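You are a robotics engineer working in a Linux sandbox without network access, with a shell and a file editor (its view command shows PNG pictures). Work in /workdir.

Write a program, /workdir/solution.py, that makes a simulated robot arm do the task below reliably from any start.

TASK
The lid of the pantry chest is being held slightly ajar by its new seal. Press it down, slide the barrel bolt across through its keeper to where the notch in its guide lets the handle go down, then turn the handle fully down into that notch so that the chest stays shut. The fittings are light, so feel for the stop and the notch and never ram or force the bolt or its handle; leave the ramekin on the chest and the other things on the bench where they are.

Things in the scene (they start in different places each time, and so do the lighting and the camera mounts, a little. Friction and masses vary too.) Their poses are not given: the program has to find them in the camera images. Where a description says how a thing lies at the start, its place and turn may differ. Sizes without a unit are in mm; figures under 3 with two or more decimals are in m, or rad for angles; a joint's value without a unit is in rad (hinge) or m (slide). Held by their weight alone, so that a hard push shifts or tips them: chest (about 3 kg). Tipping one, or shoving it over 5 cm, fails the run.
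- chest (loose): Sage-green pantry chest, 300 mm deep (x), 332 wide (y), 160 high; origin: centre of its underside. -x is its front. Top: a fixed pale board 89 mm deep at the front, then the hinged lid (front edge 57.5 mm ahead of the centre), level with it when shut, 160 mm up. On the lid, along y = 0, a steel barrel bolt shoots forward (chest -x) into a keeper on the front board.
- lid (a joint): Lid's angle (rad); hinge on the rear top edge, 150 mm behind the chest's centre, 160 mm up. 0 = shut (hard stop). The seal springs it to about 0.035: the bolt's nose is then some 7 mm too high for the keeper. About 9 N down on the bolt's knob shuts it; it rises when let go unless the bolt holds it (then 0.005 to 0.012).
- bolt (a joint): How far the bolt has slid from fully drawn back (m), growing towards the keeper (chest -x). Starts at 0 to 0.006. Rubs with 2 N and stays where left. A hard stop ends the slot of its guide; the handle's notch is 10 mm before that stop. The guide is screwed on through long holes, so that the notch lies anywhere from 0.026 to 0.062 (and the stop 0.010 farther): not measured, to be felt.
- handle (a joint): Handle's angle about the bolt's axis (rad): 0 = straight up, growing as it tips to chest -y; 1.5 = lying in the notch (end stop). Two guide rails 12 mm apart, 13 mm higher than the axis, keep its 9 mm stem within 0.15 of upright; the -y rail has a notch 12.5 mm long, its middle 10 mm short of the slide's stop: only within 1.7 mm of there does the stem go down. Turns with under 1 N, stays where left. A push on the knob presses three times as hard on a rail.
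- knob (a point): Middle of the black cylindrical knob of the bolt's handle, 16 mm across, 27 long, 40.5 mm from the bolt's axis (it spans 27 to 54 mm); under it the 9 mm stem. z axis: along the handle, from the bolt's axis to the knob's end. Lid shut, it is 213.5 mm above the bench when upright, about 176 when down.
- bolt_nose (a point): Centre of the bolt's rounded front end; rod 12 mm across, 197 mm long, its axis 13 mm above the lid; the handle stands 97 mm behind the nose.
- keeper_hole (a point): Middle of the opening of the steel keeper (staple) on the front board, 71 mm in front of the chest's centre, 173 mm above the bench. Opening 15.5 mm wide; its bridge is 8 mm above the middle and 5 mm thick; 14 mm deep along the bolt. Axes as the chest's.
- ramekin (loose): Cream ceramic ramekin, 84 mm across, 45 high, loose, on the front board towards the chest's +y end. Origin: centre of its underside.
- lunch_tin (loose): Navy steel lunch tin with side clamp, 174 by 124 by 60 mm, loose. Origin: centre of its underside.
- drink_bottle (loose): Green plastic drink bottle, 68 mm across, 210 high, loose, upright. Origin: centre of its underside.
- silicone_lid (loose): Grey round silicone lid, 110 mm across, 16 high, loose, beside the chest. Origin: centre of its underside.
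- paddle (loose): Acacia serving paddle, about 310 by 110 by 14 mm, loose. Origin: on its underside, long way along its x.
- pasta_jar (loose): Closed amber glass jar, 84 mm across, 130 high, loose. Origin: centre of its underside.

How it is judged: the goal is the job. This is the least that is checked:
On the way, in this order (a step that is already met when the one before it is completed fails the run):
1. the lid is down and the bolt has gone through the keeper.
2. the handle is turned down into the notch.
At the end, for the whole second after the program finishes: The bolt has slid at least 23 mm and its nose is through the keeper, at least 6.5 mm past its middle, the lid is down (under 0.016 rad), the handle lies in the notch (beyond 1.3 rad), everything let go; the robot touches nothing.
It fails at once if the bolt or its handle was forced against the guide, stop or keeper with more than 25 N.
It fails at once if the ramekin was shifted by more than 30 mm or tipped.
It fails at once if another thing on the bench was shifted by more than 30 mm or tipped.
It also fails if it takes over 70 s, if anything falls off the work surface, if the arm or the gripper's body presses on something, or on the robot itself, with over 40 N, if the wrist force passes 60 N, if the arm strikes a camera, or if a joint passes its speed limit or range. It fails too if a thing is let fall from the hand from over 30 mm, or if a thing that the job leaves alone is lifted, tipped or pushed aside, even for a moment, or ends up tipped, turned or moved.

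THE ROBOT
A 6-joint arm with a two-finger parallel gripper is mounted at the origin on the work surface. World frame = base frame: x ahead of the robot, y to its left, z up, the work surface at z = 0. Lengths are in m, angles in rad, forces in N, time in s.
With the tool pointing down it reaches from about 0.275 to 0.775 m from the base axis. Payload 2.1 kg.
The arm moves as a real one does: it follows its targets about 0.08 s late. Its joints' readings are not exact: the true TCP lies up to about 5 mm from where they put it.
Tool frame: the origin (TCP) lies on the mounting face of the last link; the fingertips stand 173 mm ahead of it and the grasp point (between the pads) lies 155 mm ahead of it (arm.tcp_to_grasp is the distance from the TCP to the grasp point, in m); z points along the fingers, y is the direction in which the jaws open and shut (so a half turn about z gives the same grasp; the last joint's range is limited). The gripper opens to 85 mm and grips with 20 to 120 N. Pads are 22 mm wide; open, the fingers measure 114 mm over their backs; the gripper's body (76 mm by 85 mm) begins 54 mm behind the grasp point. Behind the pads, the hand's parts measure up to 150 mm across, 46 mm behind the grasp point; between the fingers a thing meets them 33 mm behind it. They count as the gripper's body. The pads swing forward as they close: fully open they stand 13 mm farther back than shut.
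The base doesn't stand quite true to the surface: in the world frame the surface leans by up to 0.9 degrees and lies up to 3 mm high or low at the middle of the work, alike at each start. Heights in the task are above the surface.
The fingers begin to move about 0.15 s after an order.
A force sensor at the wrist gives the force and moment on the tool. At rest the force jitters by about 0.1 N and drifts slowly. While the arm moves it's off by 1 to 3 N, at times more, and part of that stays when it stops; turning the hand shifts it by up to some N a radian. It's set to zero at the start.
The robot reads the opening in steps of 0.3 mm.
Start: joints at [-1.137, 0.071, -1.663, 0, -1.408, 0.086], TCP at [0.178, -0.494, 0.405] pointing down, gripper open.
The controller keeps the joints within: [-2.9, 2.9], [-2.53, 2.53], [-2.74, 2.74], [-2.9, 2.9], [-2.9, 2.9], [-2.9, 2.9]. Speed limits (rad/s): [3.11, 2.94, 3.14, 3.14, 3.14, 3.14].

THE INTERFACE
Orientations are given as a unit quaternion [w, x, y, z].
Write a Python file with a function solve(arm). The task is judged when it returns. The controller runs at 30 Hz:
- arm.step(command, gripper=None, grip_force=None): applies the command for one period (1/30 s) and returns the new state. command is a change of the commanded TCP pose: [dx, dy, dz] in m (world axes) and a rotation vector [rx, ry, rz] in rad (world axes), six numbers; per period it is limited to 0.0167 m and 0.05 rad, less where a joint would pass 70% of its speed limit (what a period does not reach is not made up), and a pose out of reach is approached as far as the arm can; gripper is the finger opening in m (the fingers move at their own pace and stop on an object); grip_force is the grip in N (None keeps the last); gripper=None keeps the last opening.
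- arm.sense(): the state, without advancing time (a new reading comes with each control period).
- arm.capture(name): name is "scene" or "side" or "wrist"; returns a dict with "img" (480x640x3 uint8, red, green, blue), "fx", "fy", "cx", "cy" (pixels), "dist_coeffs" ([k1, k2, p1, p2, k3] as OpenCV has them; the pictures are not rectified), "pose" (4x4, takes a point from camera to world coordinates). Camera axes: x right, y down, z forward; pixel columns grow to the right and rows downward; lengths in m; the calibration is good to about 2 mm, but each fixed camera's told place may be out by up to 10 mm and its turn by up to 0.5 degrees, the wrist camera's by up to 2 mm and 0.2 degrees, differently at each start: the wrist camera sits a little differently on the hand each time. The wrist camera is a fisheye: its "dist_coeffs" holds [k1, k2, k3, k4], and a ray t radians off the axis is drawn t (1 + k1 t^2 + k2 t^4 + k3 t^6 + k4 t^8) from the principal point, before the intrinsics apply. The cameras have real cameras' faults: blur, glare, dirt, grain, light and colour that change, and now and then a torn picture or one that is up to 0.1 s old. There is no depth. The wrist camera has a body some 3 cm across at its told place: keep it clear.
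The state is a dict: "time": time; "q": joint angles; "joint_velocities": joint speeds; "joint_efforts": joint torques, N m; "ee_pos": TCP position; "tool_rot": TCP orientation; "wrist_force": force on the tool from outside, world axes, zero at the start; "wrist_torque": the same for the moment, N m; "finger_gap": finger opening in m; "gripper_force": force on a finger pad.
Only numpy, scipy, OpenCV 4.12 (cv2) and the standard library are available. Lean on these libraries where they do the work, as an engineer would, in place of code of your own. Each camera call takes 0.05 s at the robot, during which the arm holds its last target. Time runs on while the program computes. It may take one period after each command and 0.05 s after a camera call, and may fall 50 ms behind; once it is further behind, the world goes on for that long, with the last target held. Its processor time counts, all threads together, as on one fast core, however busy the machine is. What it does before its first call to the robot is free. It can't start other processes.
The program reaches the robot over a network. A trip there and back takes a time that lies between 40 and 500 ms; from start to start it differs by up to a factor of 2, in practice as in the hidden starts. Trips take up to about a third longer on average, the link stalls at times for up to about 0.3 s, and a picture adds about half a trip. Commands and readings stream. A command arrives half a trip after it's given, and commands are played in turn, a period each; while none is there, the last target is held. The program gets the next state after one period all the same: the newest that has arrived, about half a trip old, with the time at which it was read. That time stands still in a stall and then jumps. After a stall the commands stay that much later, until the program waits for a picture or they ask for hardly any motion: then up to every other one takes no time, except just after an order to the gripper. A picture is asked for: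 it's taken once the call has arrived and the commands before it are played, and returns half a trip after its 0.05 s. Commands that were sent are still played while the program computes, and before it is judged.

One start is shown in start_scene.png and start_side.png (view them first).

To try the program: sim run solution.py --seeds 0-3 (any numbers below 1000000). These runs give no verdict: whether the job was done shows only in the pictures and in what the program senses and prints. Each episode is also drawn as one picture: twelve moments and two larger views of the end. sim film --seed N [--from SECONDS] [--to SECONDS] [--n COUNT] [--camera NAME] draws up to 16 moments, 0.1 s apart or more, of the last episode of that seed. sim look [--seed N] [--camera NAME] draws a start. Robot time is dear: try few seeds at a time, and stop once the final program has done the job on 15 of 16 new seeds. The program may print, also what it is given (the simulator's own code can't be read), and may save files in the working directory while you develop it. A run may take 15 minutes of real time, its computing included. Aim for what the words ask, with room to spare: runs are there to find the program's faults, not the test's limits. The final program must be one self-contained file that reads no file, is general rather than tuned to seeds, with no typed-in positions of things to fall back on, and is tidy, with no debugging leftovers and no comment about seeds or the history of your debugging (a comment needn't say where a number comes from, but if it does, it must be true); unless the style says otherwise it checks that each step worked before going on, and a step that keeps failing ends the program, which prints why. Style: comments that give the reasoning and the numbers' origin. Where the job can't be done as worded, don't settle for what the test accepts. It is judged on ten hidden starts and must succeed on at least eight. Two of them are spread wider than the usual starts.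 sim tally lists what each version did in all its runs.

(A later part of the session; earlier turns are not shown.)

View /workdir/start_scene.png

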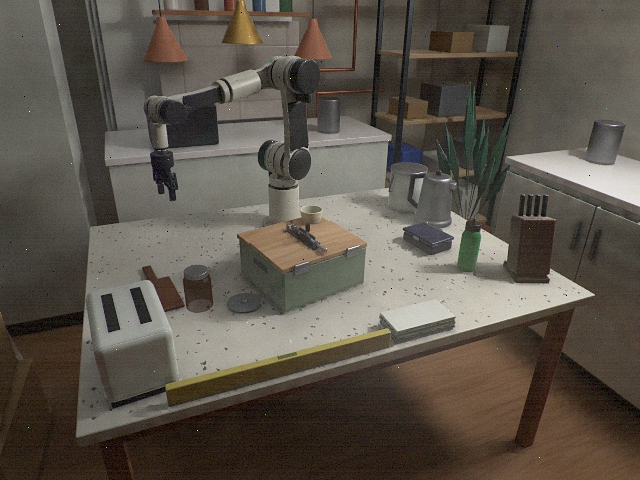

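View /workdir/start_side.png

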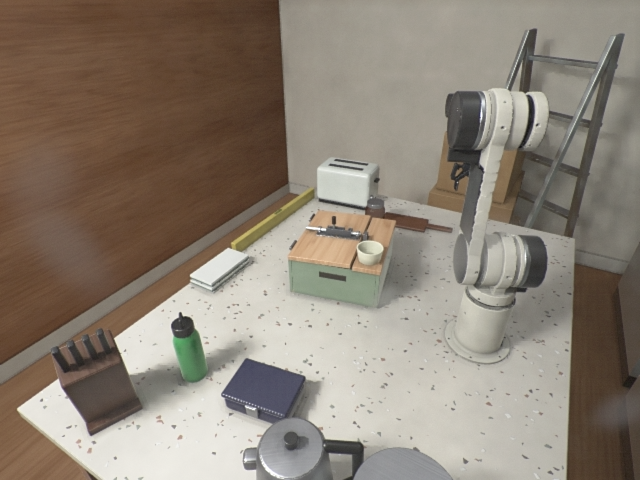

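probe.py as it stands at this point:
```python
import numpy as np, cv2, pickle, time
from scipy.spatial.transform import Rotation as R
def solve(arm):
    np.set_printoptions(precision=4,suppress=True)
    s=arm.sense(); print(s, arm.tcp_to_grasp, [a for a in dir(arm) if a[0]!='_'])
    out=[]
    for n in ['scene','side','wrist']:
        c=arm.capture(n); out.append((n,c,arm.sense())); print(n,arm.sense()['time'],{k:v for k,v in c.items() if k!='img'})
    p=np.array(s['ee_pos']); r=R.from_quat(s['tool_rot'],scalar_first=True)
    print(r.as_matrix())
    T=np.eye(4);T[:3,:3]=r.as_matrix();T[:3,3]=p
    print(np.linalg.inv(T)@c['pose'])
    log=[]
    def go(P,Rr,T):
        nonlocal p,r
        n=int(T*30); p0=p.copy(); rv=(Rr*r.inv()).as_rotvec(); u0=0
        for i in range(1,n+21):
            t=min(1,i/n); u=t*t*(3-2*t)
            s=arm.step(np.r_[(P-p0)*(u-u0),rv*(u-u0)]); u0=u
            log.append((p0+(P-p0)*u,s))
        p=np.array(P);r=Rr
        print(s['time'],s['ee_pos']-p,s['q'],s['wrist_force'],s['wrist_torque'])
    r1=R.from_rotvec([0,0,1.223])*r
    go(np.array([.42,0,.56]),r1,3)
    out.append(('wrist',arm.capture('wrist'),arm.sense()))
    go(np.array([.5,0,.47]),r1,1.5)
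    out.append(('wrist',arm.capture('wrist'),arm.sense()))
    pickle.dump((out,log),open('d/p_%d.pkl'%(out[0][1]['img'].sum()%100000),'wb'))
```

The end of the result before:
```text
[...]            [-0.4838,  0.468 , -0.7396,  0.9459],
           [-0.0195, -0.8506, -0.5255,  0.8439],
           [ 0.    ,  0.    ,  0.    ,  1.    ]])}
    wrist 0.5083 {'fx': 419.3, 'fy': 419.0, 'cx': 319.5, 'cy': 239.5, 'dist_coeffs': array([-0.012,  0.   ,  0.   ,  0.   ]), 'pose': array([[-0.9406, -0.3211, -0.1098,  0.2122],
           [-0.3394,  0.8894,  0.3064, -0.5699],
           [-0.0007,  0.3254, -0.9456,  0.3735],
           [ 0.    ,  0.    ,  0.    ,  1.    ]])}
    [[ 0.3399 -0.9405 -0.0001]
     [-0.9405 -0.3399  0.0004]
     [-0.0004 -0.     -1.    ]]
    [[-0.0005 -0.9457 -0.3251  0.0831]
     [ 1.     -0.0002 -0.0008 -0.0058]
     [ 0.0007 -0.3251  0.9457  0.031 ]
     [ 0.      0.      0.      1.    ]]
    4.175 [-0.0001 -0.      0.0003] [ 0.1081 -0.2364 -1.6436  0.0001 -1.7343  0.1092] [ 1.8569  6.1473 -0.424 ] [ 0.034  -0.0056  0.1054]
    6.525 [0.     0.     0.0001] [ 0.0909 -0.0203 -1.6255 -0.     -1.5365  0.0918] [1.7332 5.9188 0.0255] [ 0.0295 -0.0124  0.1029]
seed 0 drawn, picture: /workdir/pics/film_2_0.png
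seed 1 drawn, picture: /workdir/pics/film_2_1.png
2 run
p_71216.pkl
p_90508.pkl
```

```bash
cd /workdir; python3 -c "
import cv2,numpy as np,pickle,glob
np.set_printoptions(precision=4,suppress=True,linewidth=200)
rows=[]
for f in glob.glob('d/p_*'):
  o,l=pickle.load(open(f,'rb'))
  rows.append(np.hstack([c['img'][...,::-1] for n,c,s in o[3:]]))
  for p,s in l[::5]: print(round(s['time'],3),p,s['ee_pos']-p,s['wrist_force'],s['wrist_torque'])
cv2.imwrite('m.png',np.vstack(rows))"
```

View /workdir/m.png

```text
0.533 [ 0.1786 -0.4936  0.4045] [-0.0001 -0.0002 -0.    ] [-0.1013  0.1066 -0.0913] [ 0.0045 -0.0039  0.0006]
0.7 [ 0.1816 -0.4875  0.4065] [-0.003  -0.0062 -0.0018] [-0.2099 -0.2659 -0.3752] [-0.0109  0.0071  0.0022]
0.875 [ 0.1884 -0.4734  0.4109] [-0.0066 -0.0135 -0.0043] [-0.2586  0.0265 -0.2632] [-0.0169  0.01    0.0012]
1.042 [ 0.1987 -0.4525  0.4175] [-0.0099 -0.0202 -0.006 ] [-0.0317 -0.3568  0.6106] [-0.0217  0.0121  0.0068]
1.208 [ 0.2118 -0.4257  0.4259] [-0.0125 -0.0256 -0.0078] [ 0.4834  0.4038 -0.6831] [-0.0133  0.0008  0.011 ]
1.375 [ 0.2273 -0.3939  0.4359] [-0.0149 -0.0302 -0.0091] [1.1681 1.0231 0.3004] [-0.0069 -0.0058  0.0147]
1.533 [ 0.2447 -0.3584  0.4471] [-0.0176 -0.0356 -0.0107] [0.6222 1.5368 0.129 ] [-0.0102 -0.0011  0.0257]
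1.708 [ 0.2635 -0.32    0.4592] [-0.0209 -0.0423 -0.0127] [ 0.4823  0.5688 -0.7416] [-0.0252  0.013   0.0255]
1.867 [ 0.2832 -0.2797  0.4719] [-0.023  -0.0463 -0.014 ] [1.3657 1.9506 1.9364] [ 0.0118 -0.0042  0.0335]
2.025 [ 0.3033 -0.2387  0.4848] [-0.0246 -0.0493 -0.0147] [ 1.6713  2.1726 -0.3404] [ 0.014  -0.0091  0.046 ]
2.2 [ 0.3232 -0.1978  0.4977] [-0.0237 -0.0471 -0.0141] [ 2.7672  3.377  -0.7446] [ 0.0101 -0.0243  0.0472]
2.367 [ 0.3426 -0.1582  0.5102] [-0.0233 -0.0457 -0.0144] [2.5343 3.6838 0.3   ] [ 0.0234 -0.0038  0.0571]
2.517 [ 0.3609 -0.1208  0.522 ] [-0.0241 -0.0471 -0.0148] [2.1329 4.076  0.9153] [ 0.0252 -0.0234  0.0704]
2.708 [ 0.3776 -0.0866  0.5327] [-0.0199 -0.0375 -0.0113] [2.4236 3.6066 0.4142] [ 0.0236 -0.0197  0.0875]
2.867 [ 0.3923 -0.0567  0.5421] [-0.0184 -0.0345 -0.0104] [ 2.3842  5.5298 -0.0583] [ 0.0404 -0.0172  0.085 ]
3.042 [ 0.4043 -0.0321  0.5499] [-0.0148 -0.0271 -0.0081] [ 2.0509  4.8931 -0.3294] [ 0.04   -0.018   0.1028]
3.208 [ 0.4132 -0.0138  0.5556] [-0.0114 -0.0201 -0.006 ] [ 2.9844  5.4639 -1.0987] [ 0.0483 -0.0206  0.103 ]
3.375 [ 0.4186 -0.0028  0.5591] [-0.0071 -0.0122 -0.0035] [ 1.9967  5.8775 -0.2173] [ 0.0503 -0.0237  0.1074]
3.542 [0.42 0.   0.56] [-0.0021 -0.0036 -0.001 ] [ 1.7751  6.2061 -0.6847] [ 0.0515 -0.0154  0.1071]
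3.692 [0.42 0.   0.56] [-0.0001 -0.0001  0.    ] [ 1.925   6.0623 -0.305 ] [ 0.0493 -0.0203  0.1043]
3.875 [0.42 0.   0.56] [-0.0001 -0.      0.0001] [ 1.9164  6.2537 -0.391 ] [ 0.0373 -0.0103  0.1077]
4.033 [0.42 0.   0.56] [-0.0001 -0.      0.0002] [ 1.811   6.0464 -0.3807] [ 0.0361 -0.0073  0.1061]
4.392 [0.4201 0.     0.5599] [-0.0002 -0.      0.0004] [ 1.7222  6.157  -0.4661] [ 0.0399 -0.0055  0.1057]
4.533 [0.4239 0.     0.5556] [-0.0039 -0.      0.0046] [ 1.7195  6.201  -0.3557] [ 0.0349 -0.0089  0.1108]
4.725 [0.432  0.     0.5465] [-0.0076  0.0002  0.0095] [1.8937 6.0198 0.3951] [0.0297 0.0028 0.1118]
4.883 [0.4431 0.     0.534 ] [-0.0107  0.0001  0.0126] [1.8995 5.7549 0.2959] [ 0.0285 -0.0145  0.0999]
5.058 [0.456  0.     0.5195] [-0.0117  0.      0.0134] [ 1.2638  6.0735 -0.1109] [ 0.0292 -0.0119  0.0979]
5.217 [0.4693 0.     0.5046] [-0.0134  0.      0.0147] [ 1.9968  6.5367 -0.1301] [ 0.0377 -0.0089  0.1155]
5.367 [0.4816 0.     0.4907] [-0.0138  0.      0.015 ] [1.7816 5.9165 0.0563] [ 0.0345 -0.0188  0.1032]
5.55 [0.4917 0.     0.4794] [-0.0102  0.      0.0113] [2.4932 5.8877 0.1269] [ 0.0307 -0.0216  0.1061]
5.725 [0.4982 0.     0.472 ] [-0.0062  0.      0.0069] [ 1.9797  6.1872 -0.2249] [ 0.0293 -0.0229  0.1022]
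5.892 [0.5  0.   0.47] [-0.0016  0.      0.0018] [ 1.8707  6.2219 -0.4474] [ 0.039  -0.0291  0.1055]
6.058 [0.5  0.   0.47] [-0.      0.      0.0001] [1.7148 5.9392 0.0723] [ 0.0291 -0.0071  0.111 ]
6.225 [0.5  0.   0.47] [0.     0.     0.0001] [1.7435 6.0965 0.048 ] [ 0.0359 -0.0206  0.1048]
6.367 [0.5  0.   0.47] [0.     0.     0.0001] [ 1.5873  5.9448 -0.0247] [ 0.0331 -0.0056  0.1044]
0.608 [ 0.1786 -0.4936  0.4045] [-0.0001 -0.0002 -0.0001] [ 0.0611 -0.0187  0.1028] [-0.0065 -0.0045 -0.0009]
0.775 [ 0.1816 -0.4875  0.4065] [-0.003  -0.0063 -0.0019] [-0.353  -0.0925 -0.1851] [-0.0059  0.009  -0.0011]
0.958 [ 0.1884 -0.4734  0.4109] [-0.008  -0.0164 -0.0051] [-0.6744 -0.5544 -0.4113] [-0.0211  0.0069 -0.0001]
1.117 [ 0.1987 -0.4525  0.4175] [-0.0125 -0.0253 -0.008 ] [-0.982   0.2146 -0.4216] [-0.0151  0.0226 -0.0059]
1.283 [ 0.2118 -0.4257  0.4259] [-0.016  -0.0326 -0.0099] [-1.6542  0.009   0.0246] [-0.0057  0.0422  0.0009]
1.45 [ 0.2273 -0.394   0.4359] [-0.0191 -0.0389 -0.0118] [-1.4976 -0.7941 -0.3843] [-0.0153  0.057   0.0055]
1.625 [ 0.2447 -0.3584  0.4471] [-0.0208 -0.0423 -0.0128] [-1.8796  0.782   0.4765] [0.0031 0.0718 0.0137]
1.775 [ 0.2635 -0.32    0.4592] [-0.0244 -0.0495 -0.015 ] [-2.9185  0.7269 -0.5058] [-0.0068  0.0909  0.0077]
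1.95 [ 0.2832 -0.2797  0.4719] [-0.0249 -0.0501 -0.0151] [-2.3152  0.0332 -0.7197] [0.0095 0.1157 0.0179]
2.125 [ 0.3033 -0.2387  0.4848] [-0.0246 -0.0493 -0.0148] [-4.8308 -0.0546 -0.2147] [-0.0151  0.1514  0.0252]
2.283 [ 0.3232 -0.1978  0.4977] [-0.0257 -0.0512 -0.0153] [-3.9534  0.5194  0.3712] [-0.0032  0.1478  0.0323]
2.45 [ 0.3426 -0.1582  0.5102] [-0.0253 -0.0497 -0.0157] [-5.7558 -0.1771 -0.4452] [-0.0251  0.182   0.0403]
2.617 [ 0.3609 -0.1208  0.522 ] [-0.0241 -0.047  -0.0148] [-6.2717 -1.3147 -0.5485] [-0.0359  0.2031  0.0467]
2.792 [ 0.3776 -0.0866  0.5327] [-0.0217 -0.0412 -0.0124] [-6.4986 -1.5179 -0.6969] [-0.0539  0.2327  0.0479]
2.933 [ 0.3923 -0.0567  0.5421] [-0.0217 -0.0411 -0.0125] [-6.9356 -1.526   0.0777] [-0.0633  0.2403  0.0499]
3.117 [ 0.4043 -0.0321  0.5499] [-0.0169 -0.0313 -0.0094] [-7.3802 -2.4701 -0.5036] [-0.0794  0.2598  0.0587]
3.283 [ 0.4132 -0.0138  0.5556] [-0.0131 -0.0235 -0.0071] [-7.7011 -3.0911 -0.2719] [-0.0899  0.272   0.064 ]
3.45 [ 0.4186 -0.0028  0.5591] [-0.0084 -0.0145 -0.0042] [-8.5395 -3.1379  0.6195] [-0.0943  0.2746  0.0667]
3.617 [0.42 0.   0.56] [-0.0028 -0.0048 -0.0014] [-8.4957 -3.8046 -0.7946] [-0.1225  0.2798  0.0657]
3.775 [0.42 0.   0.56] [-0.0002 -0.0001 -0.    ] [-8.3658 -3.6428 -0.169 ] [-0.1123  0.2735  0.0719]
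3.958 [0.42 0.   0.56] [-0.0001 -0.      0.0001] [-8.475  -3.8981 -0.1763] [-0.1318  0.288   0.0693]
4.117 [0.42 0.   0.56] [-0.0001 -0.      0.0002] [-8.4702 -3.8908 -0.2261] [-0.133   0.2878  0.0699]
4.517 [0.4201 0.     0.5599] [-0.0002 -0.      0.0004] [-8.5278 -3.7583 -0.3528] [-0.1281  0.2872  0.0691]
4.675 [0.4239 0.     0.5556] [-0.0039 -0.      0.0046] [-8.5872 -3.7367 -0.2569] [-0.1249  0.2985  0.067 ]
4.825 [0.432  0.     0.5465] [-0.0093  0.0002  0.0111] [-8.5216 -3.6865 -0.3361] [-0.1217  0.2955  0.0725]
5.008 [0.4431 0.     0.534 ] [-0.0121  0.0001  0.0144] [-8.3122 -3.9483 -0.0631] [-0.1271  0.3     0.0687]
5.175 [0.456  0.     0.5195] [-0.014   0.0001  0.0161] [-8.9758 -4.6013 -0.2378] [-0.1221  0.2977  0.0762]
5.342 [0.4693 0.     0.5046] [-0.0146  0.      0.0161] [-8.6339 -3.5843  0.1984] [-0.1201  0.2923  0.0747]
5.508 [0.4816 0.     0.4907] [-0.0138  0.      0.0149] [-8.6944 -4.1917 -0.0253] [-0.1242  0.2847  0.0696]
5.667 [0.4917 0.     0.4794] [-0.0119  0.      0.0132] [-7.6614 -3.7036  0.3146] [-0.1275  0.2707  0.0668]
5.85 [0.4982 0.     0.472 ] [-0.007   0.      0.0078] [-8.177  -3.7236 -0.41  ] [-0.1253  0.2815  0.0635]
6.008 [0.5  0.   0.47] [-0.0023  0.      0.0025] [-8.2676 -3.1863 -0.2821] [-0.1111  0.2795  0.0768]
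6.158 [0.5  0.   0.47] [-0.  0.  0.] [-8.4199 -3.4744 -0.4724] [-0.1203  0.2783  0.0696]
6.342 [0.5  0.   0.47] [0.     0.     0.0001] [-8.3218 -3.6012 -0.4031] [-0.1169  0.2878  0.0802]
6.508 [0.5  0.   0.47] [0.     0.     0.0001] [-8.4468 -3.6436 -0.3116] [-0.1259  0.2791  0.0651]
```

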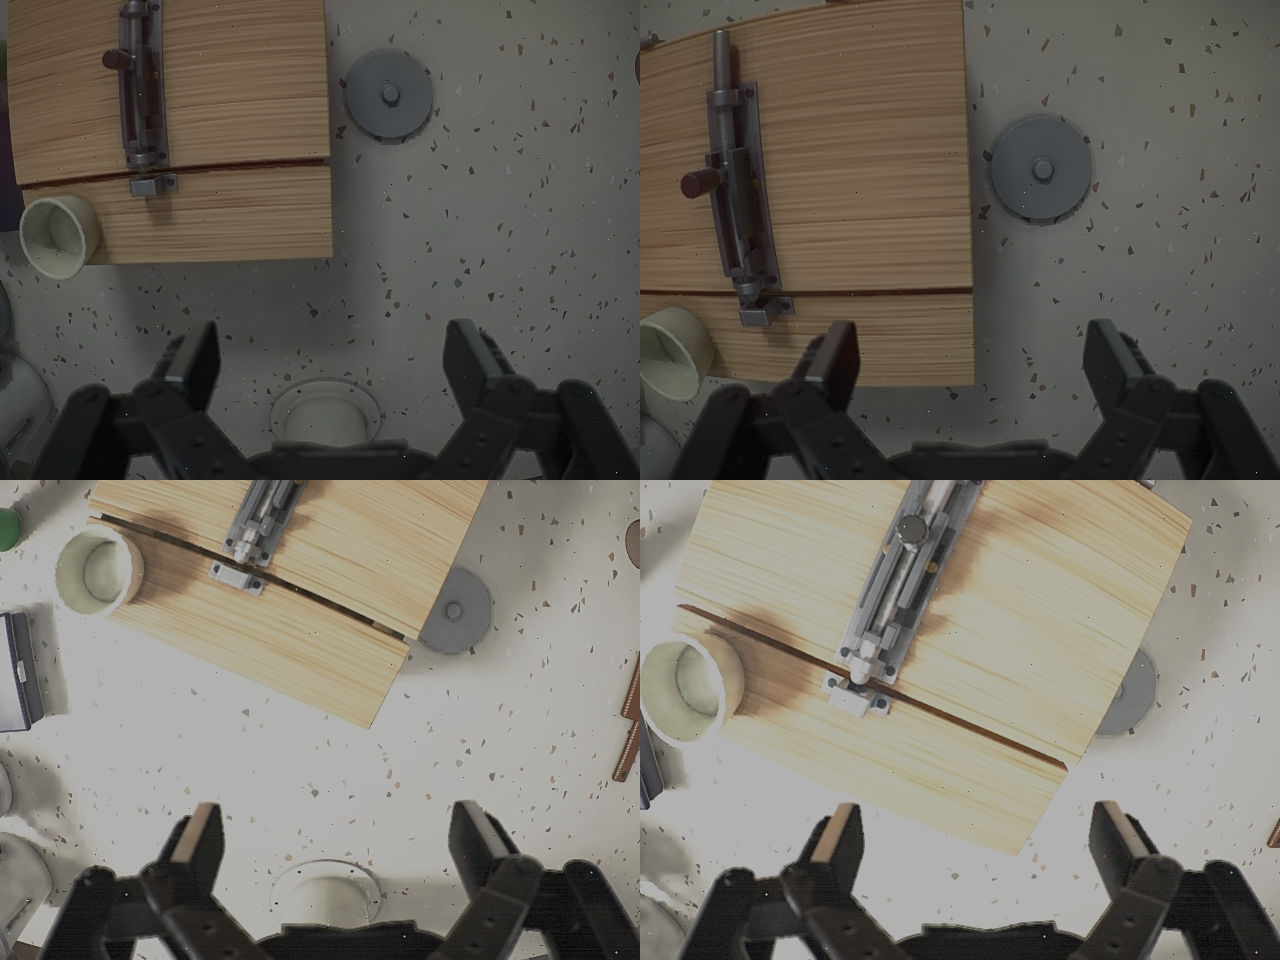

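```bash
cd /workdir; cat > vis.py <<'E'
import cv2
import numpy as np
from scipy.ndimage import gaussian_filter1d
from scipy.optimize import least_squares
from scipy.spatial.transform import Rotation

MM = 1e-3

# Chest and bolt, from the task's description (chest frame: -x is the front).
HALF_DEPTH, HALF_WIDTH, TOP = 150 * MM, 166 * MM, 160 * MM
BOARD_BACK = -HALF_DEPTH + 89 * MM
LID_FRONT = -57.5 * MM
LID_AJAR = 0.035
KEEPER_X = -71 * MM


class Failed(Exception):
    """A step did not work; the message says why."""


# ---------------------------------------------------------------- seeing

def project(shot, points, fisheye):
    """Pixels at which world points (..., 3) appear in a captured picture."""
    pose = np.asarray(shot["pose"])
    local = ((points - pose[:3, 3]) @ pose[:3, :3]).reshape(-1, 1, 3)
    k = np.array([[shot["fx"], 0, shot["cx"]], [0, shot["fy"], shot["cy"]], [0, 0, 1]])
    model = cv2.fisheye if fisheye else cv2
    pixels, _ = model.projectPoints(local, np.zeros(3), np.zeros(3), k,
                                    np.asarray(shot["dist_coeffs"], float))
    return pixels.reshape(points.shape[:-1] + (2,))


def sample(image, pixels):
    """Values of a float image on a 2-D array of pixels; NaN outside it."""
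    return cv2.remap(image, pixels.astype(np.float32), None, cv2.INTER_LINEAR,
                     borderValue=(np.nan,) * 4)


def warmth(rgb):
    """Red over blue, whatever the brightness: high on the wooden top, low on
    the grey bench, the green sides and the steel."""
    return (rgb[..., 0] - rgb[..., 2]) / (rgb.sum(-1) + 30)


def find_chest(shots):
    cell = 6 * MM
    xs, ys = np.arange(0.05, 1.05, cell), np.arange(-0.65, 0.65, cell)
    grid = np.stack(np.broadcast_arrays(xs[None], ys[:, None], TOP), -1)
    views = []
    for shot in shots:
        rgb = cv2.medianBlur(shot["img"], 3).astype(np.float32)
        view = sample(warmth(rgb), project(shot, grid, False))
        views.append(np.clip((view - np.nanpercentile(view, 35)) / 0.08, 0, 1))
    wood = np.nan_to_num(np.minimum(*views)).astype(np.float32)
    half = 42
    u, v = np.meshgrid(*[np.arange(-half, half + 1) * cell] * 2)
    best = (-1, None)
    for yaw in np.radians(np.arange(-88, 89, 4)):
        x, y = u * np.cos(yaw) + v * np.sin(yaw), v * np.cos(yaw) - u * np.sin(yaw)
        outside = np.maximum(abs(x) - HALF_DEPTH, abs(y) - HALF_WIDTH)
        steel = (abs(y) < 18 * MM) & (x > KEEPER_X) & (x < 0.11)
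        top = (outside < 0) & ~steel
        rest = (outside < 30 * MM) & ~top
        template = (top / top.sum() - rest / rest.sum()).astype(np.float32)
        _, score, _, (i, j) = cv2.minMaxLoc(cv2.matchTemplate(wood, template, cv2.TM_CCORR))
        if score > best[0]:
            best = score, np.array([xs[i + half], ys[j + half], 0, 0, 0, yaw])
    return best, wood


def chest_axes(chest):
    return Rotation.from_euler("xyz", chest[3:]).as_matrix()


def outline():
    """Points on the wood's edges and the direction out of the wood at each."""
    d, w = HALF_DEPTH, HALF_WIDTH
    edges = [((-d, -w), (-d, 0.04), (-1, 0)),
             ((d, -w), (d, w), (1, 0)),
             ((-d, -w), (BOARD_BACK, -w), (0, -1)),
             ((LID_FRONT, -w), (d, -w), (0, -1)),
             ((LID_FRONT, w), (d, w), (0, 1)),
             ((LID_FRONT, -w), (LID_FRONT, -0.03), (-1, 0)),
             ((LID_FRONT, 0.03), (LID_FRONT, w), (-1, 0))]
    points, normals, ids = [], [], []
    for i, (a, b, normal) in enumerate(edges):
        count = int(np.linalg.norm(np.subtract(b, a)) / (6 * MM))
        for x, y in np.linspace(a, b, count)[2:-2]:
            rise = LID_AJAR * (d - x) if x >= LID_FRONT else 0
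            points.append((x, y, TOP + rise))
            normals.append(normal + (0,)); ids.append(i)
    return np.array(points), np.array(normals, float), np.array(ids)
E
cat > t1.py <<'E'
from vis import *
import pickle,glob,time
rows=[]
for f in glob.glob('d/p_*'):
  o,l=pickle.load(open(f,'rb'))
  t=time.process_time();(s,ch),w=find_chest([o[0][1],o[1][1]]);print(s,ch,time.process_time()-t)
  P,N,I=outline(); W=P@chest_axes(ch).T+ch[:3]
  ims=[cv2.resize(cv2.cvtColor((w*255).astype('u1'),cv2.COLOR_GRAY2BGR),(370,480))]
  for n,c,s in [o[1],o[4]]:
    im=c['img'][...,::-1].copy()
    for p in project(c,W,n=='wrist'): cv2.circle(im,tuple(p.round().astype(int)),1,(255,0,0),-1)
    ims.append(im)
  rows.append(np.hstack(ims))
cv2.imwrite('m.png',np.vstack(rows))
E
python3 t1.py
```

View /workdir/m.png

```text
0.7182571291923523 [0.506      0.16       0.         0.         0.         0.06981317] 0.06404322600000012
0.7266026735305786 [ 0.548       0.064       0.          0.          0.         -0.41887902] 0.051695969999999924
```

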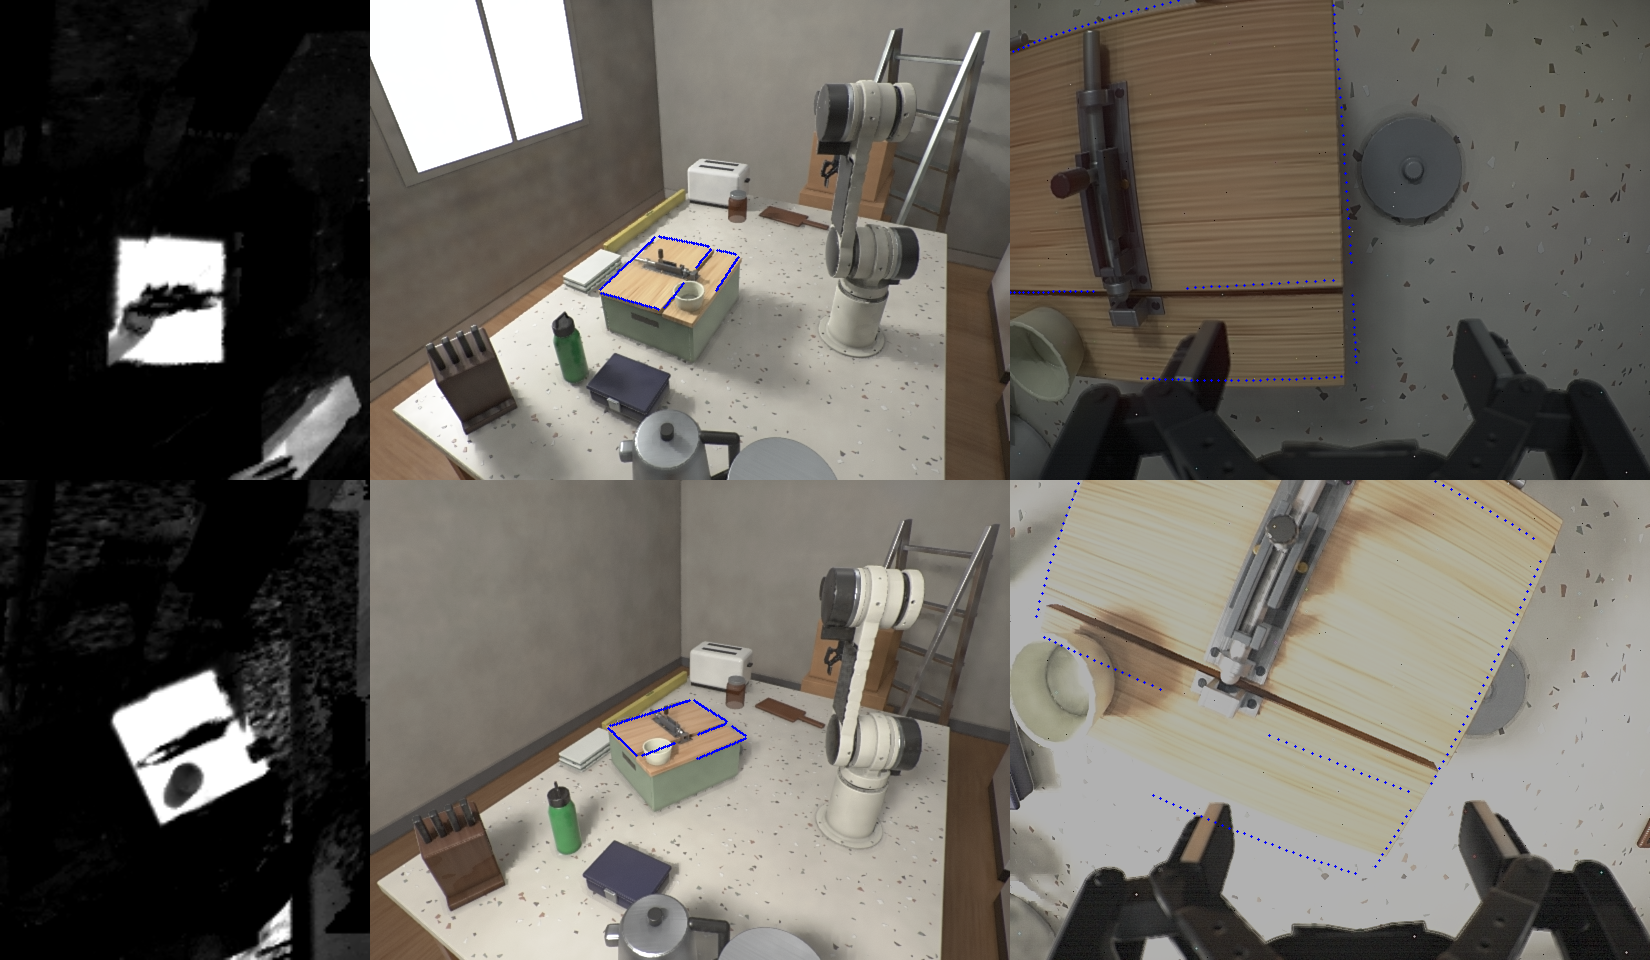

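```bash
cd /workdir; (cat vis.py; cat <<'E'
import pickle
R=Rotation
def solve(arm):
    np.set_printoptions(precision=4,suppress=True)
    s=arm.sense()
    out=[]
    for n in ['scene','side']:
        c=arm.capture(n); out.append((n,c,arm.sense()))
    (sc,ch),w=find_chest([out[0][1],out[1][1]]); print(sc,ch)
    p=np.array(s['ee_pos']); r=R.from_quat(s['tool_rot'],scalar_first=True)
    def go(P,Rr,T,g=None):
        nonlocal p,r
        n=int(T*30); p0=p.copy(); rv=(Rr*r.inv()).as_rotvec(); u0=0
        for i in range(1,n+12):
            t=min(1,i/n); u=t*t*(3-2*t)
            s=arm.step(np.r_[(P-p0)*(u-u0),rv*(u-u0)],g); u0=u
        p=np.array(P);r=Rr
        print(s['time'],s['ee_pos']-p,s['q'],s['finger_gap'])
        out.append(('wrist',arm.capture('wrist'),arm.sense()))
    A=chest_axes(ch); r1=R.from_matrix(A@np.diag([1,-1,-1]))
    go(ch[:3]+A@[.02,-.07,.55],r1,2.5,.04)
    go(ch[:3]+A@[.02,.07,.55],r1,.8)
    go(ch[:3]+A@[.02,0,.46],r1,.8)
    pickle.dump((out,None),open('d/q_%d.pkl'%(out[0][1]['img'].sum()%100000),'wb'))
E
) > probe.py; sim run probe.py --seeds 2-5;  python3 -c "
import cv2,numpy as np,pickle,glob
rows=[]
for f in sorted(glob.glob('d/q_*')):
  o,l=pickle.load(open(f,'rb'))
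  rows.append(np.hstack([c['img'][...,::-1] for n,c,s in o[2:]]))
cv2.imwrite('m.png',np.vstack(rows))"
```

View /workdir/m.png

```text
seed 2: ran (7.62 s, 0.07 s of it while the program computed)
  peaks (forces smoothed over 0.04 s; joint_speed as a share of its limit): {'wrist_N': 1.08, 'joint_speed': 0.26}
  printed:
    0.6386412978172302 [0.506  0.046  0.     0.     0.     0.3491]
    3.325 [-0.0003  0.0001  0.0002] [ 0.0593  0.132  -1.3086  0.0001 -1.7008 -0.29  ] 0.03984
    4.6667 [-0.0001 -0.0005  0.0006] [ 0.3199  0.0317 -1.4137  0.0001 -1.6952 -0.0282] 0.03984
    6.1 [ 0.0001  0.     -0.0002] [ 0.1864  0.0608 -1.5639  0.0001 -1.5174 -0.1627] 0.03984
seed 3: ran (7.42 s, 0.07 s of it while the program computed)
  peaks (forces smoothed over 0.04 s; joint_speed as a share of its limit): {'wrist_N': 1.08, 'joint_speed': 0.2}
  printed:
    0.6370025873184204 [ 0.53   -0.074   0.      0.      0.      0.0698]
    3.2167 [-0.0002  0.0002  0.0001] [-0.1718  0.2044 -1.228   0.0001 -1.7091 -0.2419] 0.03984
    4.575 [-0.0003 -0.0004  0.0007] [ 0.0774  0.1207 -1.3198  0.0001 -1.6999  0.0084] 0.03984
    5.9167 [ 0.      0.     -0.0003] [-0.0494  0.1397 -1.4796  0.0001 -1.5228 -0.1193] 0.03984
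seed 4: ran (7.44 s, 0.07 s of it while the program computed)
  peaks (forces smoothed over 0.04 s; joint_speed as a share of its limit): {'wrist_N': 2.16, 'joint_speed': 0.25}
  printed:
    0.7555452585220337 [ 0.494   0.04    0.      0.      0.     -0.3491]
    3.2333 [-0.0002  0.      0.    ] [ 0.0261 -0.0397 -1.4861  0.0001 -1.6953  0.3752] 0.03984
    4.5833 [ 0.0006  0.0013 -0.0015] [ 0.2675  0.1269 -1.3176 -0.0004 -1.6999  0.614 ] 0.03984
    5.9333 [-0.0002 -0.0001  0.0005] [ 0.1529  0.0201 -1.6043 -0.0005 -1.5165  0.5022] 0.03984
seed 5: ran (7.65 s, 0.06 s of it while the program computed)
  peaks (forces smoothed over 0.04 s; joint_speed as a share of its limit): {'wrist_N': 2.48, 'joint_speed': 0.24}
  printed:
    0.6013016700744629 [ 0.518   0.016   0.      0.      0.     -0.2094]
    3.4 [-0.0002  0.      0.    ] [-0.0215  0.0651 -1.3804  0.0001 -1.6962  0.188 ] 0.03984
    4.7417 [ 0.0001 -0.0001 -0.0001] [ 0.2256  0.1603 -1.2779 -0.0002 -1.7035  0.4353] 0.03984
    6.1083 [-0.0001 -0.0001  0.0003] [ 0.1064  0.0895 -1.5326 -0.0002 -1.5191  0.316 ] 0.03984
seed 2 drawn, picture: /workdir/pics/film_6_2.png
seed 3 drawn, picture: /workdir/pics/film_6_3.png
seed 4 drawn, picture: /workdir/pics/film_6_4.png
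seed 5 drawn, picture: /workdir/pics/film_6_5.png
4 run
```

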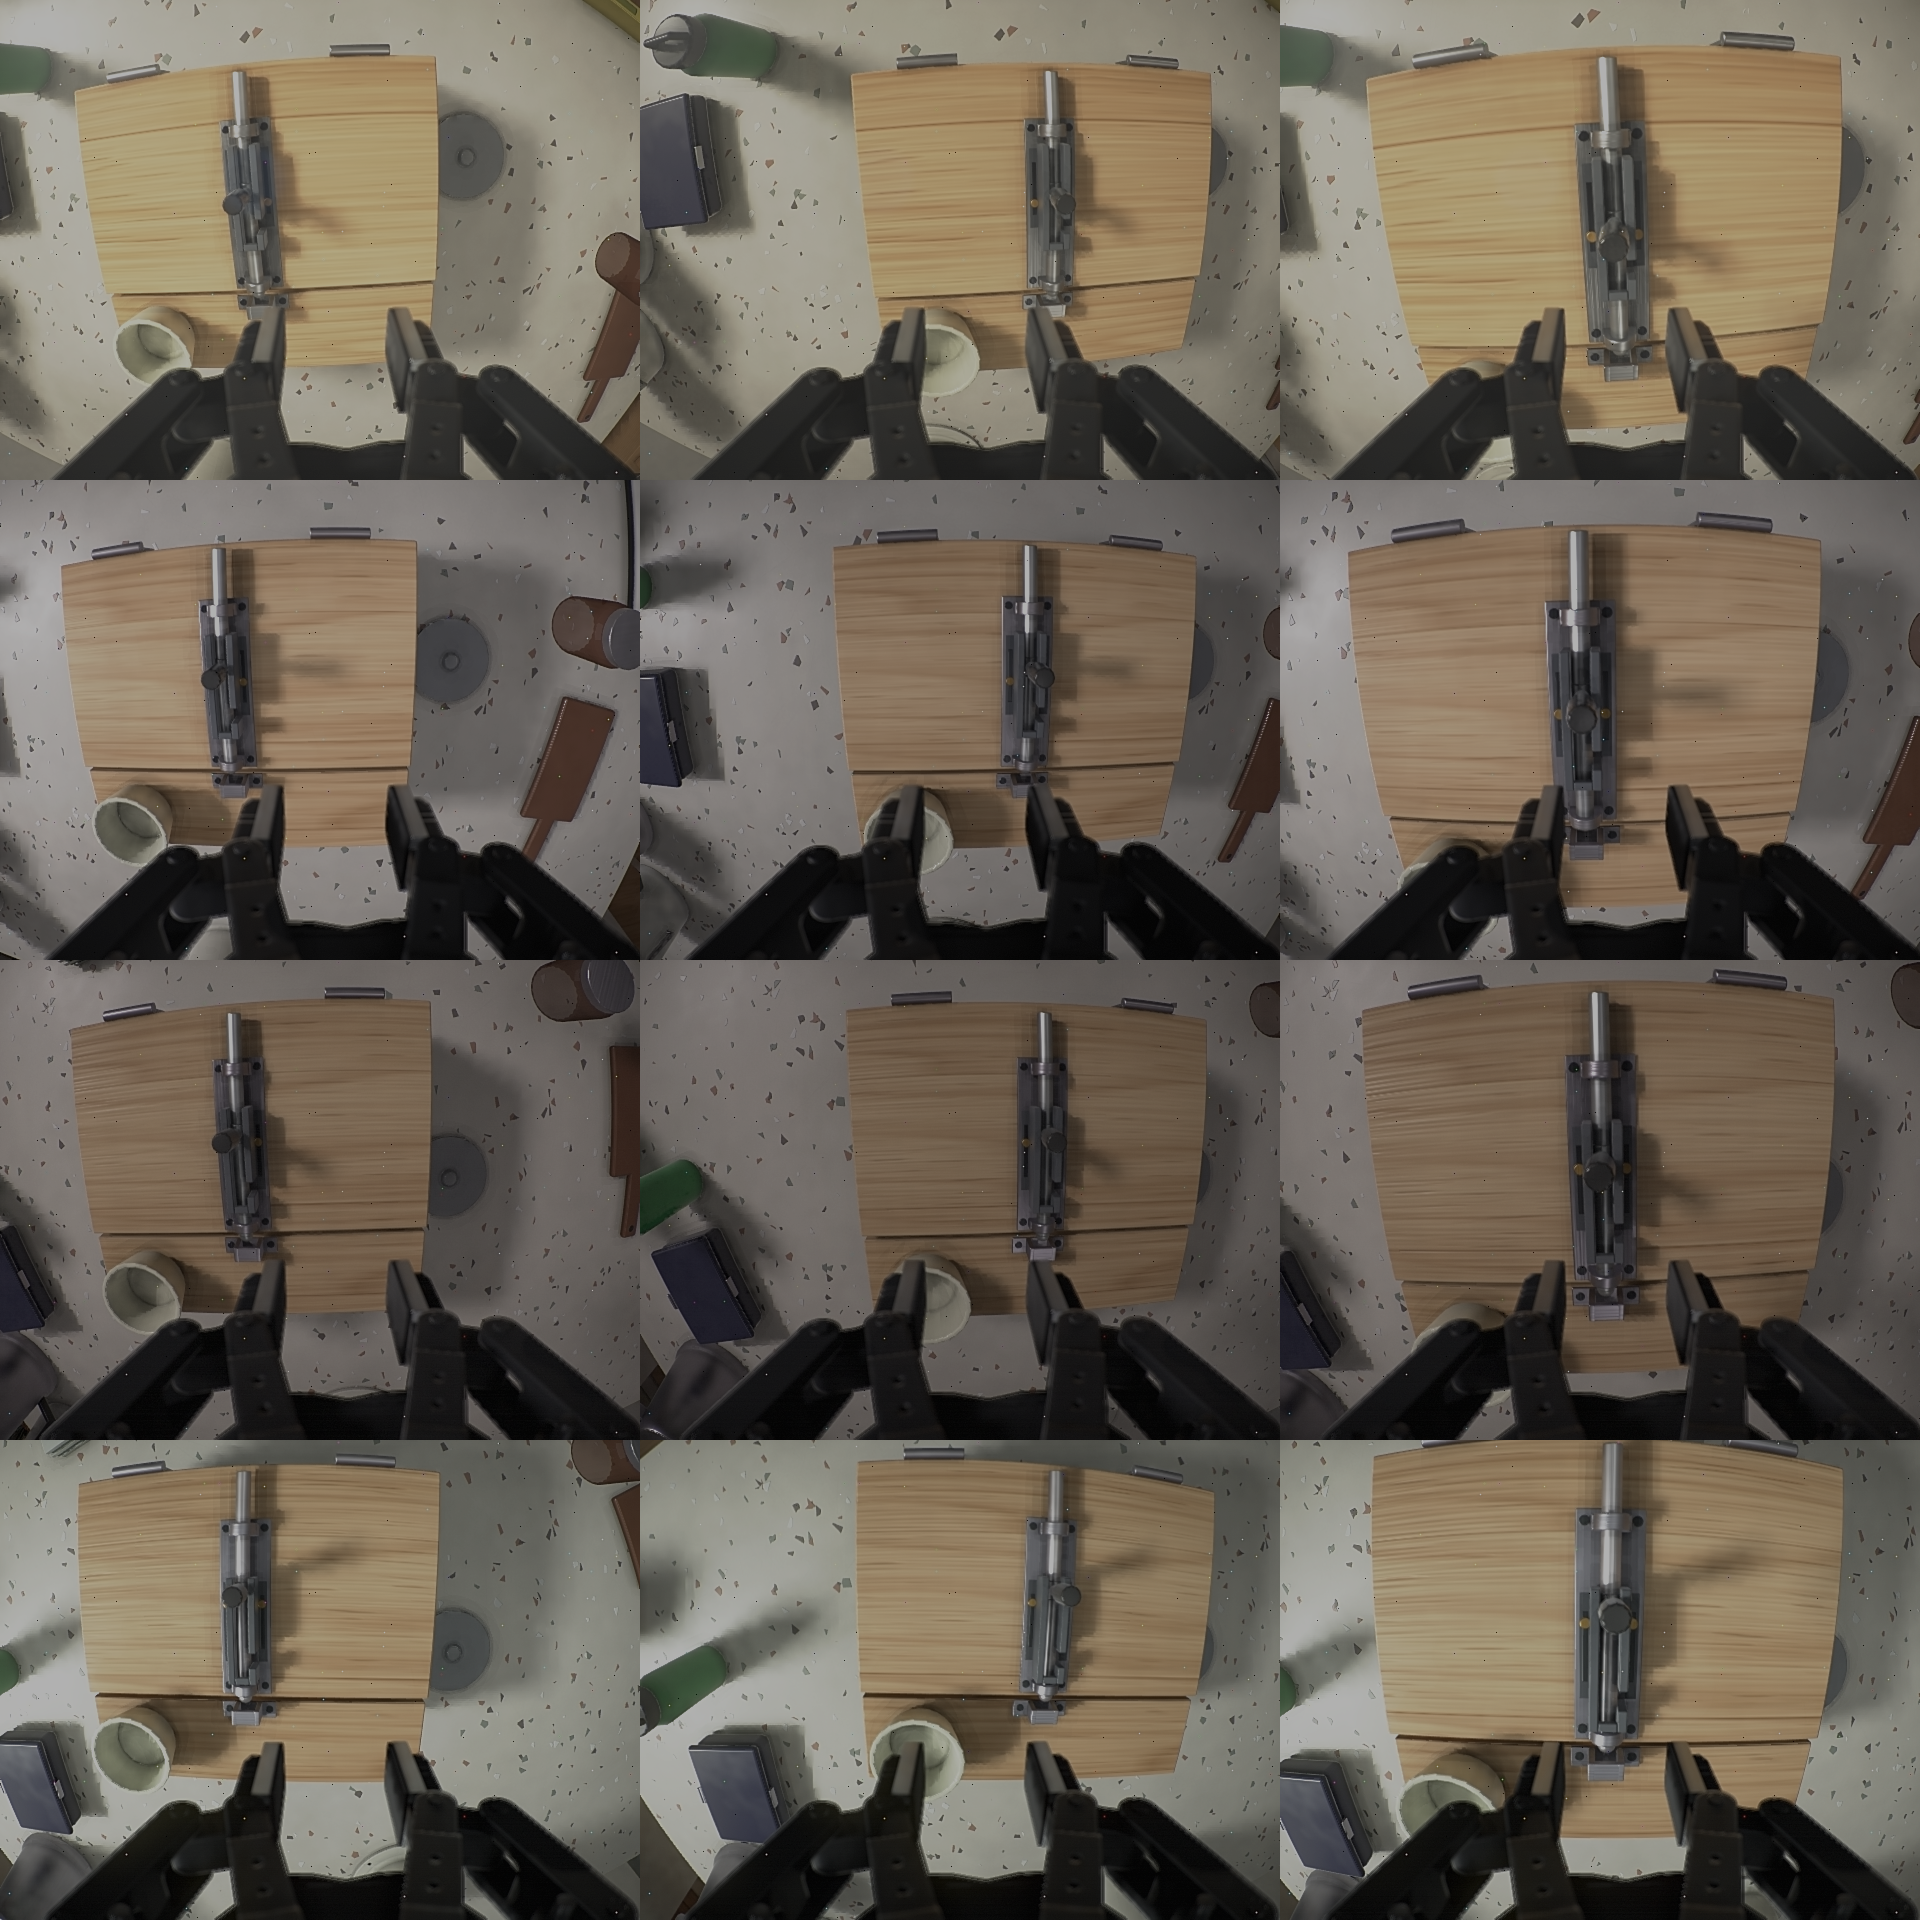

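```bash
cd /workdir; cat >> vis.py <<'E'


def edge_pixels(shot, chest, reach):
    points, normals, ids = outline()
    seam = ids>=5
    steps = np.linspace(-reach, reach, 41)
    lines = (points[:, None] + steps[:, None] * normals[:, None]) @ chest_axes(chest).T + chest[:3]
    pixels = project(shot, lines, True)
    rgb = sample(cv2.medianBlur(shot["img"], 3).astype(np.float32), pixels)
    sig = max(1, 0.6*MM/(steps[1]-steps[0]))
    cooling = np.nan_to_num(-gaussian_filter1d(warmth(rgb), sig, axis=1, order=1))
    change = np.nan_to_num(gaussian_filter1d(rgb, sig, axis=1, order=1))
    if reach > 5*MM: score = cooling
    else: score = np.linalg.norm(change,axis=-1)
    score = np.where(seam[:,None], -change.sum(-1), score)
    at = score.argmax(1); rows=np.arange(len(at))
    found = pixels[rows, at]
    across = pixels[:, -1] - pixels[:, 0]
    across /= np.linalg.norm(across, axis=1, keepdims=True)
    ok = (at > 1) & (at < 39) & (pixels[:,20, 1] < 300) & np.isfinite(rgb[:,20,0])
    return points[ok], found[ok], across[ok], ids[ok]

def fit_chest(shots, chest):
    for reach in (35*MM, 12*MM, 6*MM, 3*MM):
        edges = [edge_pixels(s, chest, reach) for s in shots]
        def misfit(c):
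            A = chest_axes(c)
            return np.concatenate([((project(s, p @ A.T + c[:3], True) - f) * n).sum(1) for s,(p,f,n,_) in zip(shots, edges)] + [c[2:5] / [0.005,0.01,0.01]])
        fit = least_squares(misfit, chest, loss="soft_l1" if reach>.02 else "cauchy", f_scale=reach/(6*MM), x_scale=[1,1,1,5,5,5], max_nfev=15)
        chest = fit.x
        print(chest, np.mean(abs(fit.fun)<1), len(fit.fun))
    ids=np.concatenate([e[3]+10*k for k,e in enumerate(edges)])
    print({int(i):round(float(np.median(fit.fun[:-3][ids==i])),1) for i in np.unique(ids)})
    return chest, edges
E
cat > t1.py <<'E'
from vis import *
import pickle,glob,time
np.set_printoptions(precision=4,suppress=True,linewidth=200)
rows=[]
for f in sorted(glob.glob('d/[pq]_*')):
  o,l=pickle.load(open(f,'rb'));print(f)
  t=time.process_time();(s,ch),w=find_chest([o[0][1],o[1][1]])
  sh=[c for n,c,s in o[2 if 'q_' in f else 3:]]
  ch,E=fit_chest(sh,ch);print(time.process_time()-t)
  c=sh[-1]; im=cv2.resize(c['img'][...,::-1],None,fx=1,fy=1)
  for p in E[-1][1]: cv2.circle(im,tuple(p.round().astype(int)),1,(255,0,0),-1)
  K=np.array([[.0425+.0023-s,0,.227+.0038] for s in (0,.006)]+[[.1425-s,0,.1733] for s in (0,.006)])
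  for p in project(c,K@chest_axes(ch).T+ch[:3],True): cv2.circle(im,tuple(p.round().astype(int)),1,(0,0,255),-1)
  rows.append(im)
cv2.imwrite('m.png',np.vstack([np.hstack(rows[:3]),np.hstack(rows[3:])]))
E
python3 t1.py
```

View /workdir/m.png

```text
d/p_71216.pkl
[ 0.5768  0.0509 -0.0002  0.0457 -0.0218 -0.4438] 0.2714285714285714 210
[ 0.5704  0.0503  0.0024  0.0081  0.0199 -0.4296] 0.599009900990099 202
[ 0.5695  0.0499  0.0022 -0.0042  0.0244 -0.4274] 0.702020202020202 198
[ 0.5687  0.0513  0.0023 -0.003   0.0317 -0.4284] 0.817258883248731 197
{0: -0.5, 2: -0.1, 3: 0.1, 4: 0.5, 5: 0.3, 6: -0.1, 10: 1.1, 11: 0.8, 13: -0.2, 14: -0.0, 15: 2.4, 16: 0.4}
0.13245681899999995
d/p_90508.pkl
[0.4943 0.1706 0.0051 0.0443 0.0648 0.0408] 0.54337899543379 219
[0.4944 0.1706 0.0022 0.042  0.0675 0.0363] 0.6486486486486487 222
[0.4936 0.1705 0.0026 0.0425 0.0734 0.0365] 0.68 225
[0.4961 0.1696 0.0009 0.0284 0.0566 0.0358] 0.7544642857142857 224
{0: -0.1, 2: -0.1, 3: -0.1, 4: -0.6, 5: -0.0, 6: 0.0, 11: 0.2, 13: -0.4, 15: 0.1, 16: 1.3}
0.11797483500000006
d/q_1685.pkl
[ 0.4961  0.0371  0.0014 -0.0058  0.0117  0.3975] 0.4792176039119804 409
[ 0.5004  0.0384 -0.0012  0.0004 -0.0193  0.4033] 0.7599009900990099 404
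[ 0.5001  0.0383 -0.0011  0.0017 -0.0177  0.4036] 0.770935960591133 406
[ 0.5009  0.0384 -0.0021 -0.0021 -0.0245  0.405 ] 0.7857142857142857 406
{1: 0.8, 2: 0.1, 3: 0.3, 4: -0.2, 5: 0.0, 6: -0.0, 11: -0.2, 12: -1.6, 13: -0.6, 14: 0.3, 15: 0.8, 16: 0.4, 21: 0.2, 23: -0.1, 24: -0.8}
0.13114334999999988
d/q_30816.pkl
[ 0.5157 -0.0545  0.0009  0.0344  0.0243  0.0775] 0.39705882352941174 408
[ 0.5206 -0.0567 -0.0012  0.0078 -0.0106  0.0834] 0.7747524752475248 404
[ 0.5205 -0.0567 -0.0011  0.0077 -0.01    0.084 ] 0.7896039603960396 404
[ 0.52   -0.0567 -0.0014  0.0047 -0.0074  0.0849] 0.7772277227722773 404
{1: 0.7, 2: 0.6, 3: 0.7, 4: 0.0, 5: 0.0, 6: -0.2, 11: -0.3, 12: -0.7, 13: -0.2, 14: 1.0, 15: 1.0, 16: 0.9, 21: 0.1, 23: -0.2, 24: -0.3}
0.14119182499999994
d/q_7517.pkl
[ 0.5309  0.0182 -0.0034  0.0132 -0.0358 -0.1894] 0.6412776412776413 407
[ 0.5266  0.0182 -0.0019  0.0059 -0.008  -0.1839] 0.7403846153846154 416
[ 0.5267  0.0181 -0.0022  0.0062 -0.0088 -0.1836] 0.7475961538461539 416
[ 0.5277  0.0178 -0.0033  0.0024 -0.0174 -0.1837] 0.7956730769230769 416
{1: 0.5, 2: -0.2, 3: 0.2, 4: -0.4, 5: 0.3, 6: 0.1, 11: -0.1, 12: -1.3, 13: -0.4, 14: 0.3, 15: 1.0, 16: 0.5, 21: 0.3, 23: -0.4, 24: -1.2}
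0.13120883000000005
d/q_81056.pkl
[ 0.5265  0.0293 -0.0063  0.0042 -0.0856 -0.3614] 0.4852941176470588 408
[ 0.5155  0.0334 -0.0014  0.0059  0.0033 -0.3653] 0.7539863325740319 439
[ 0.5161  0.0334 -0.0018  0.0069  0.0022 -0.3661] 0.8087167070217918 413
[ 0.5159  0.0341 -0.0026  0.0104  0.002  -0.3689] 0.7655502392344498 418
{1: 1.0, 2: -0.7, 3: 0.6, 4: -0.2, 5: 0.1, 6: 0.0, 11: 0.1, 12: -1.3, 13: -0.5, 14: 0.4, 15: 1.2, 16: 1.1, 21: 0.4, 23: -0.4, 24: -0.7, 25: 0.9, 26: 0.3}
0.13583672700000005
```

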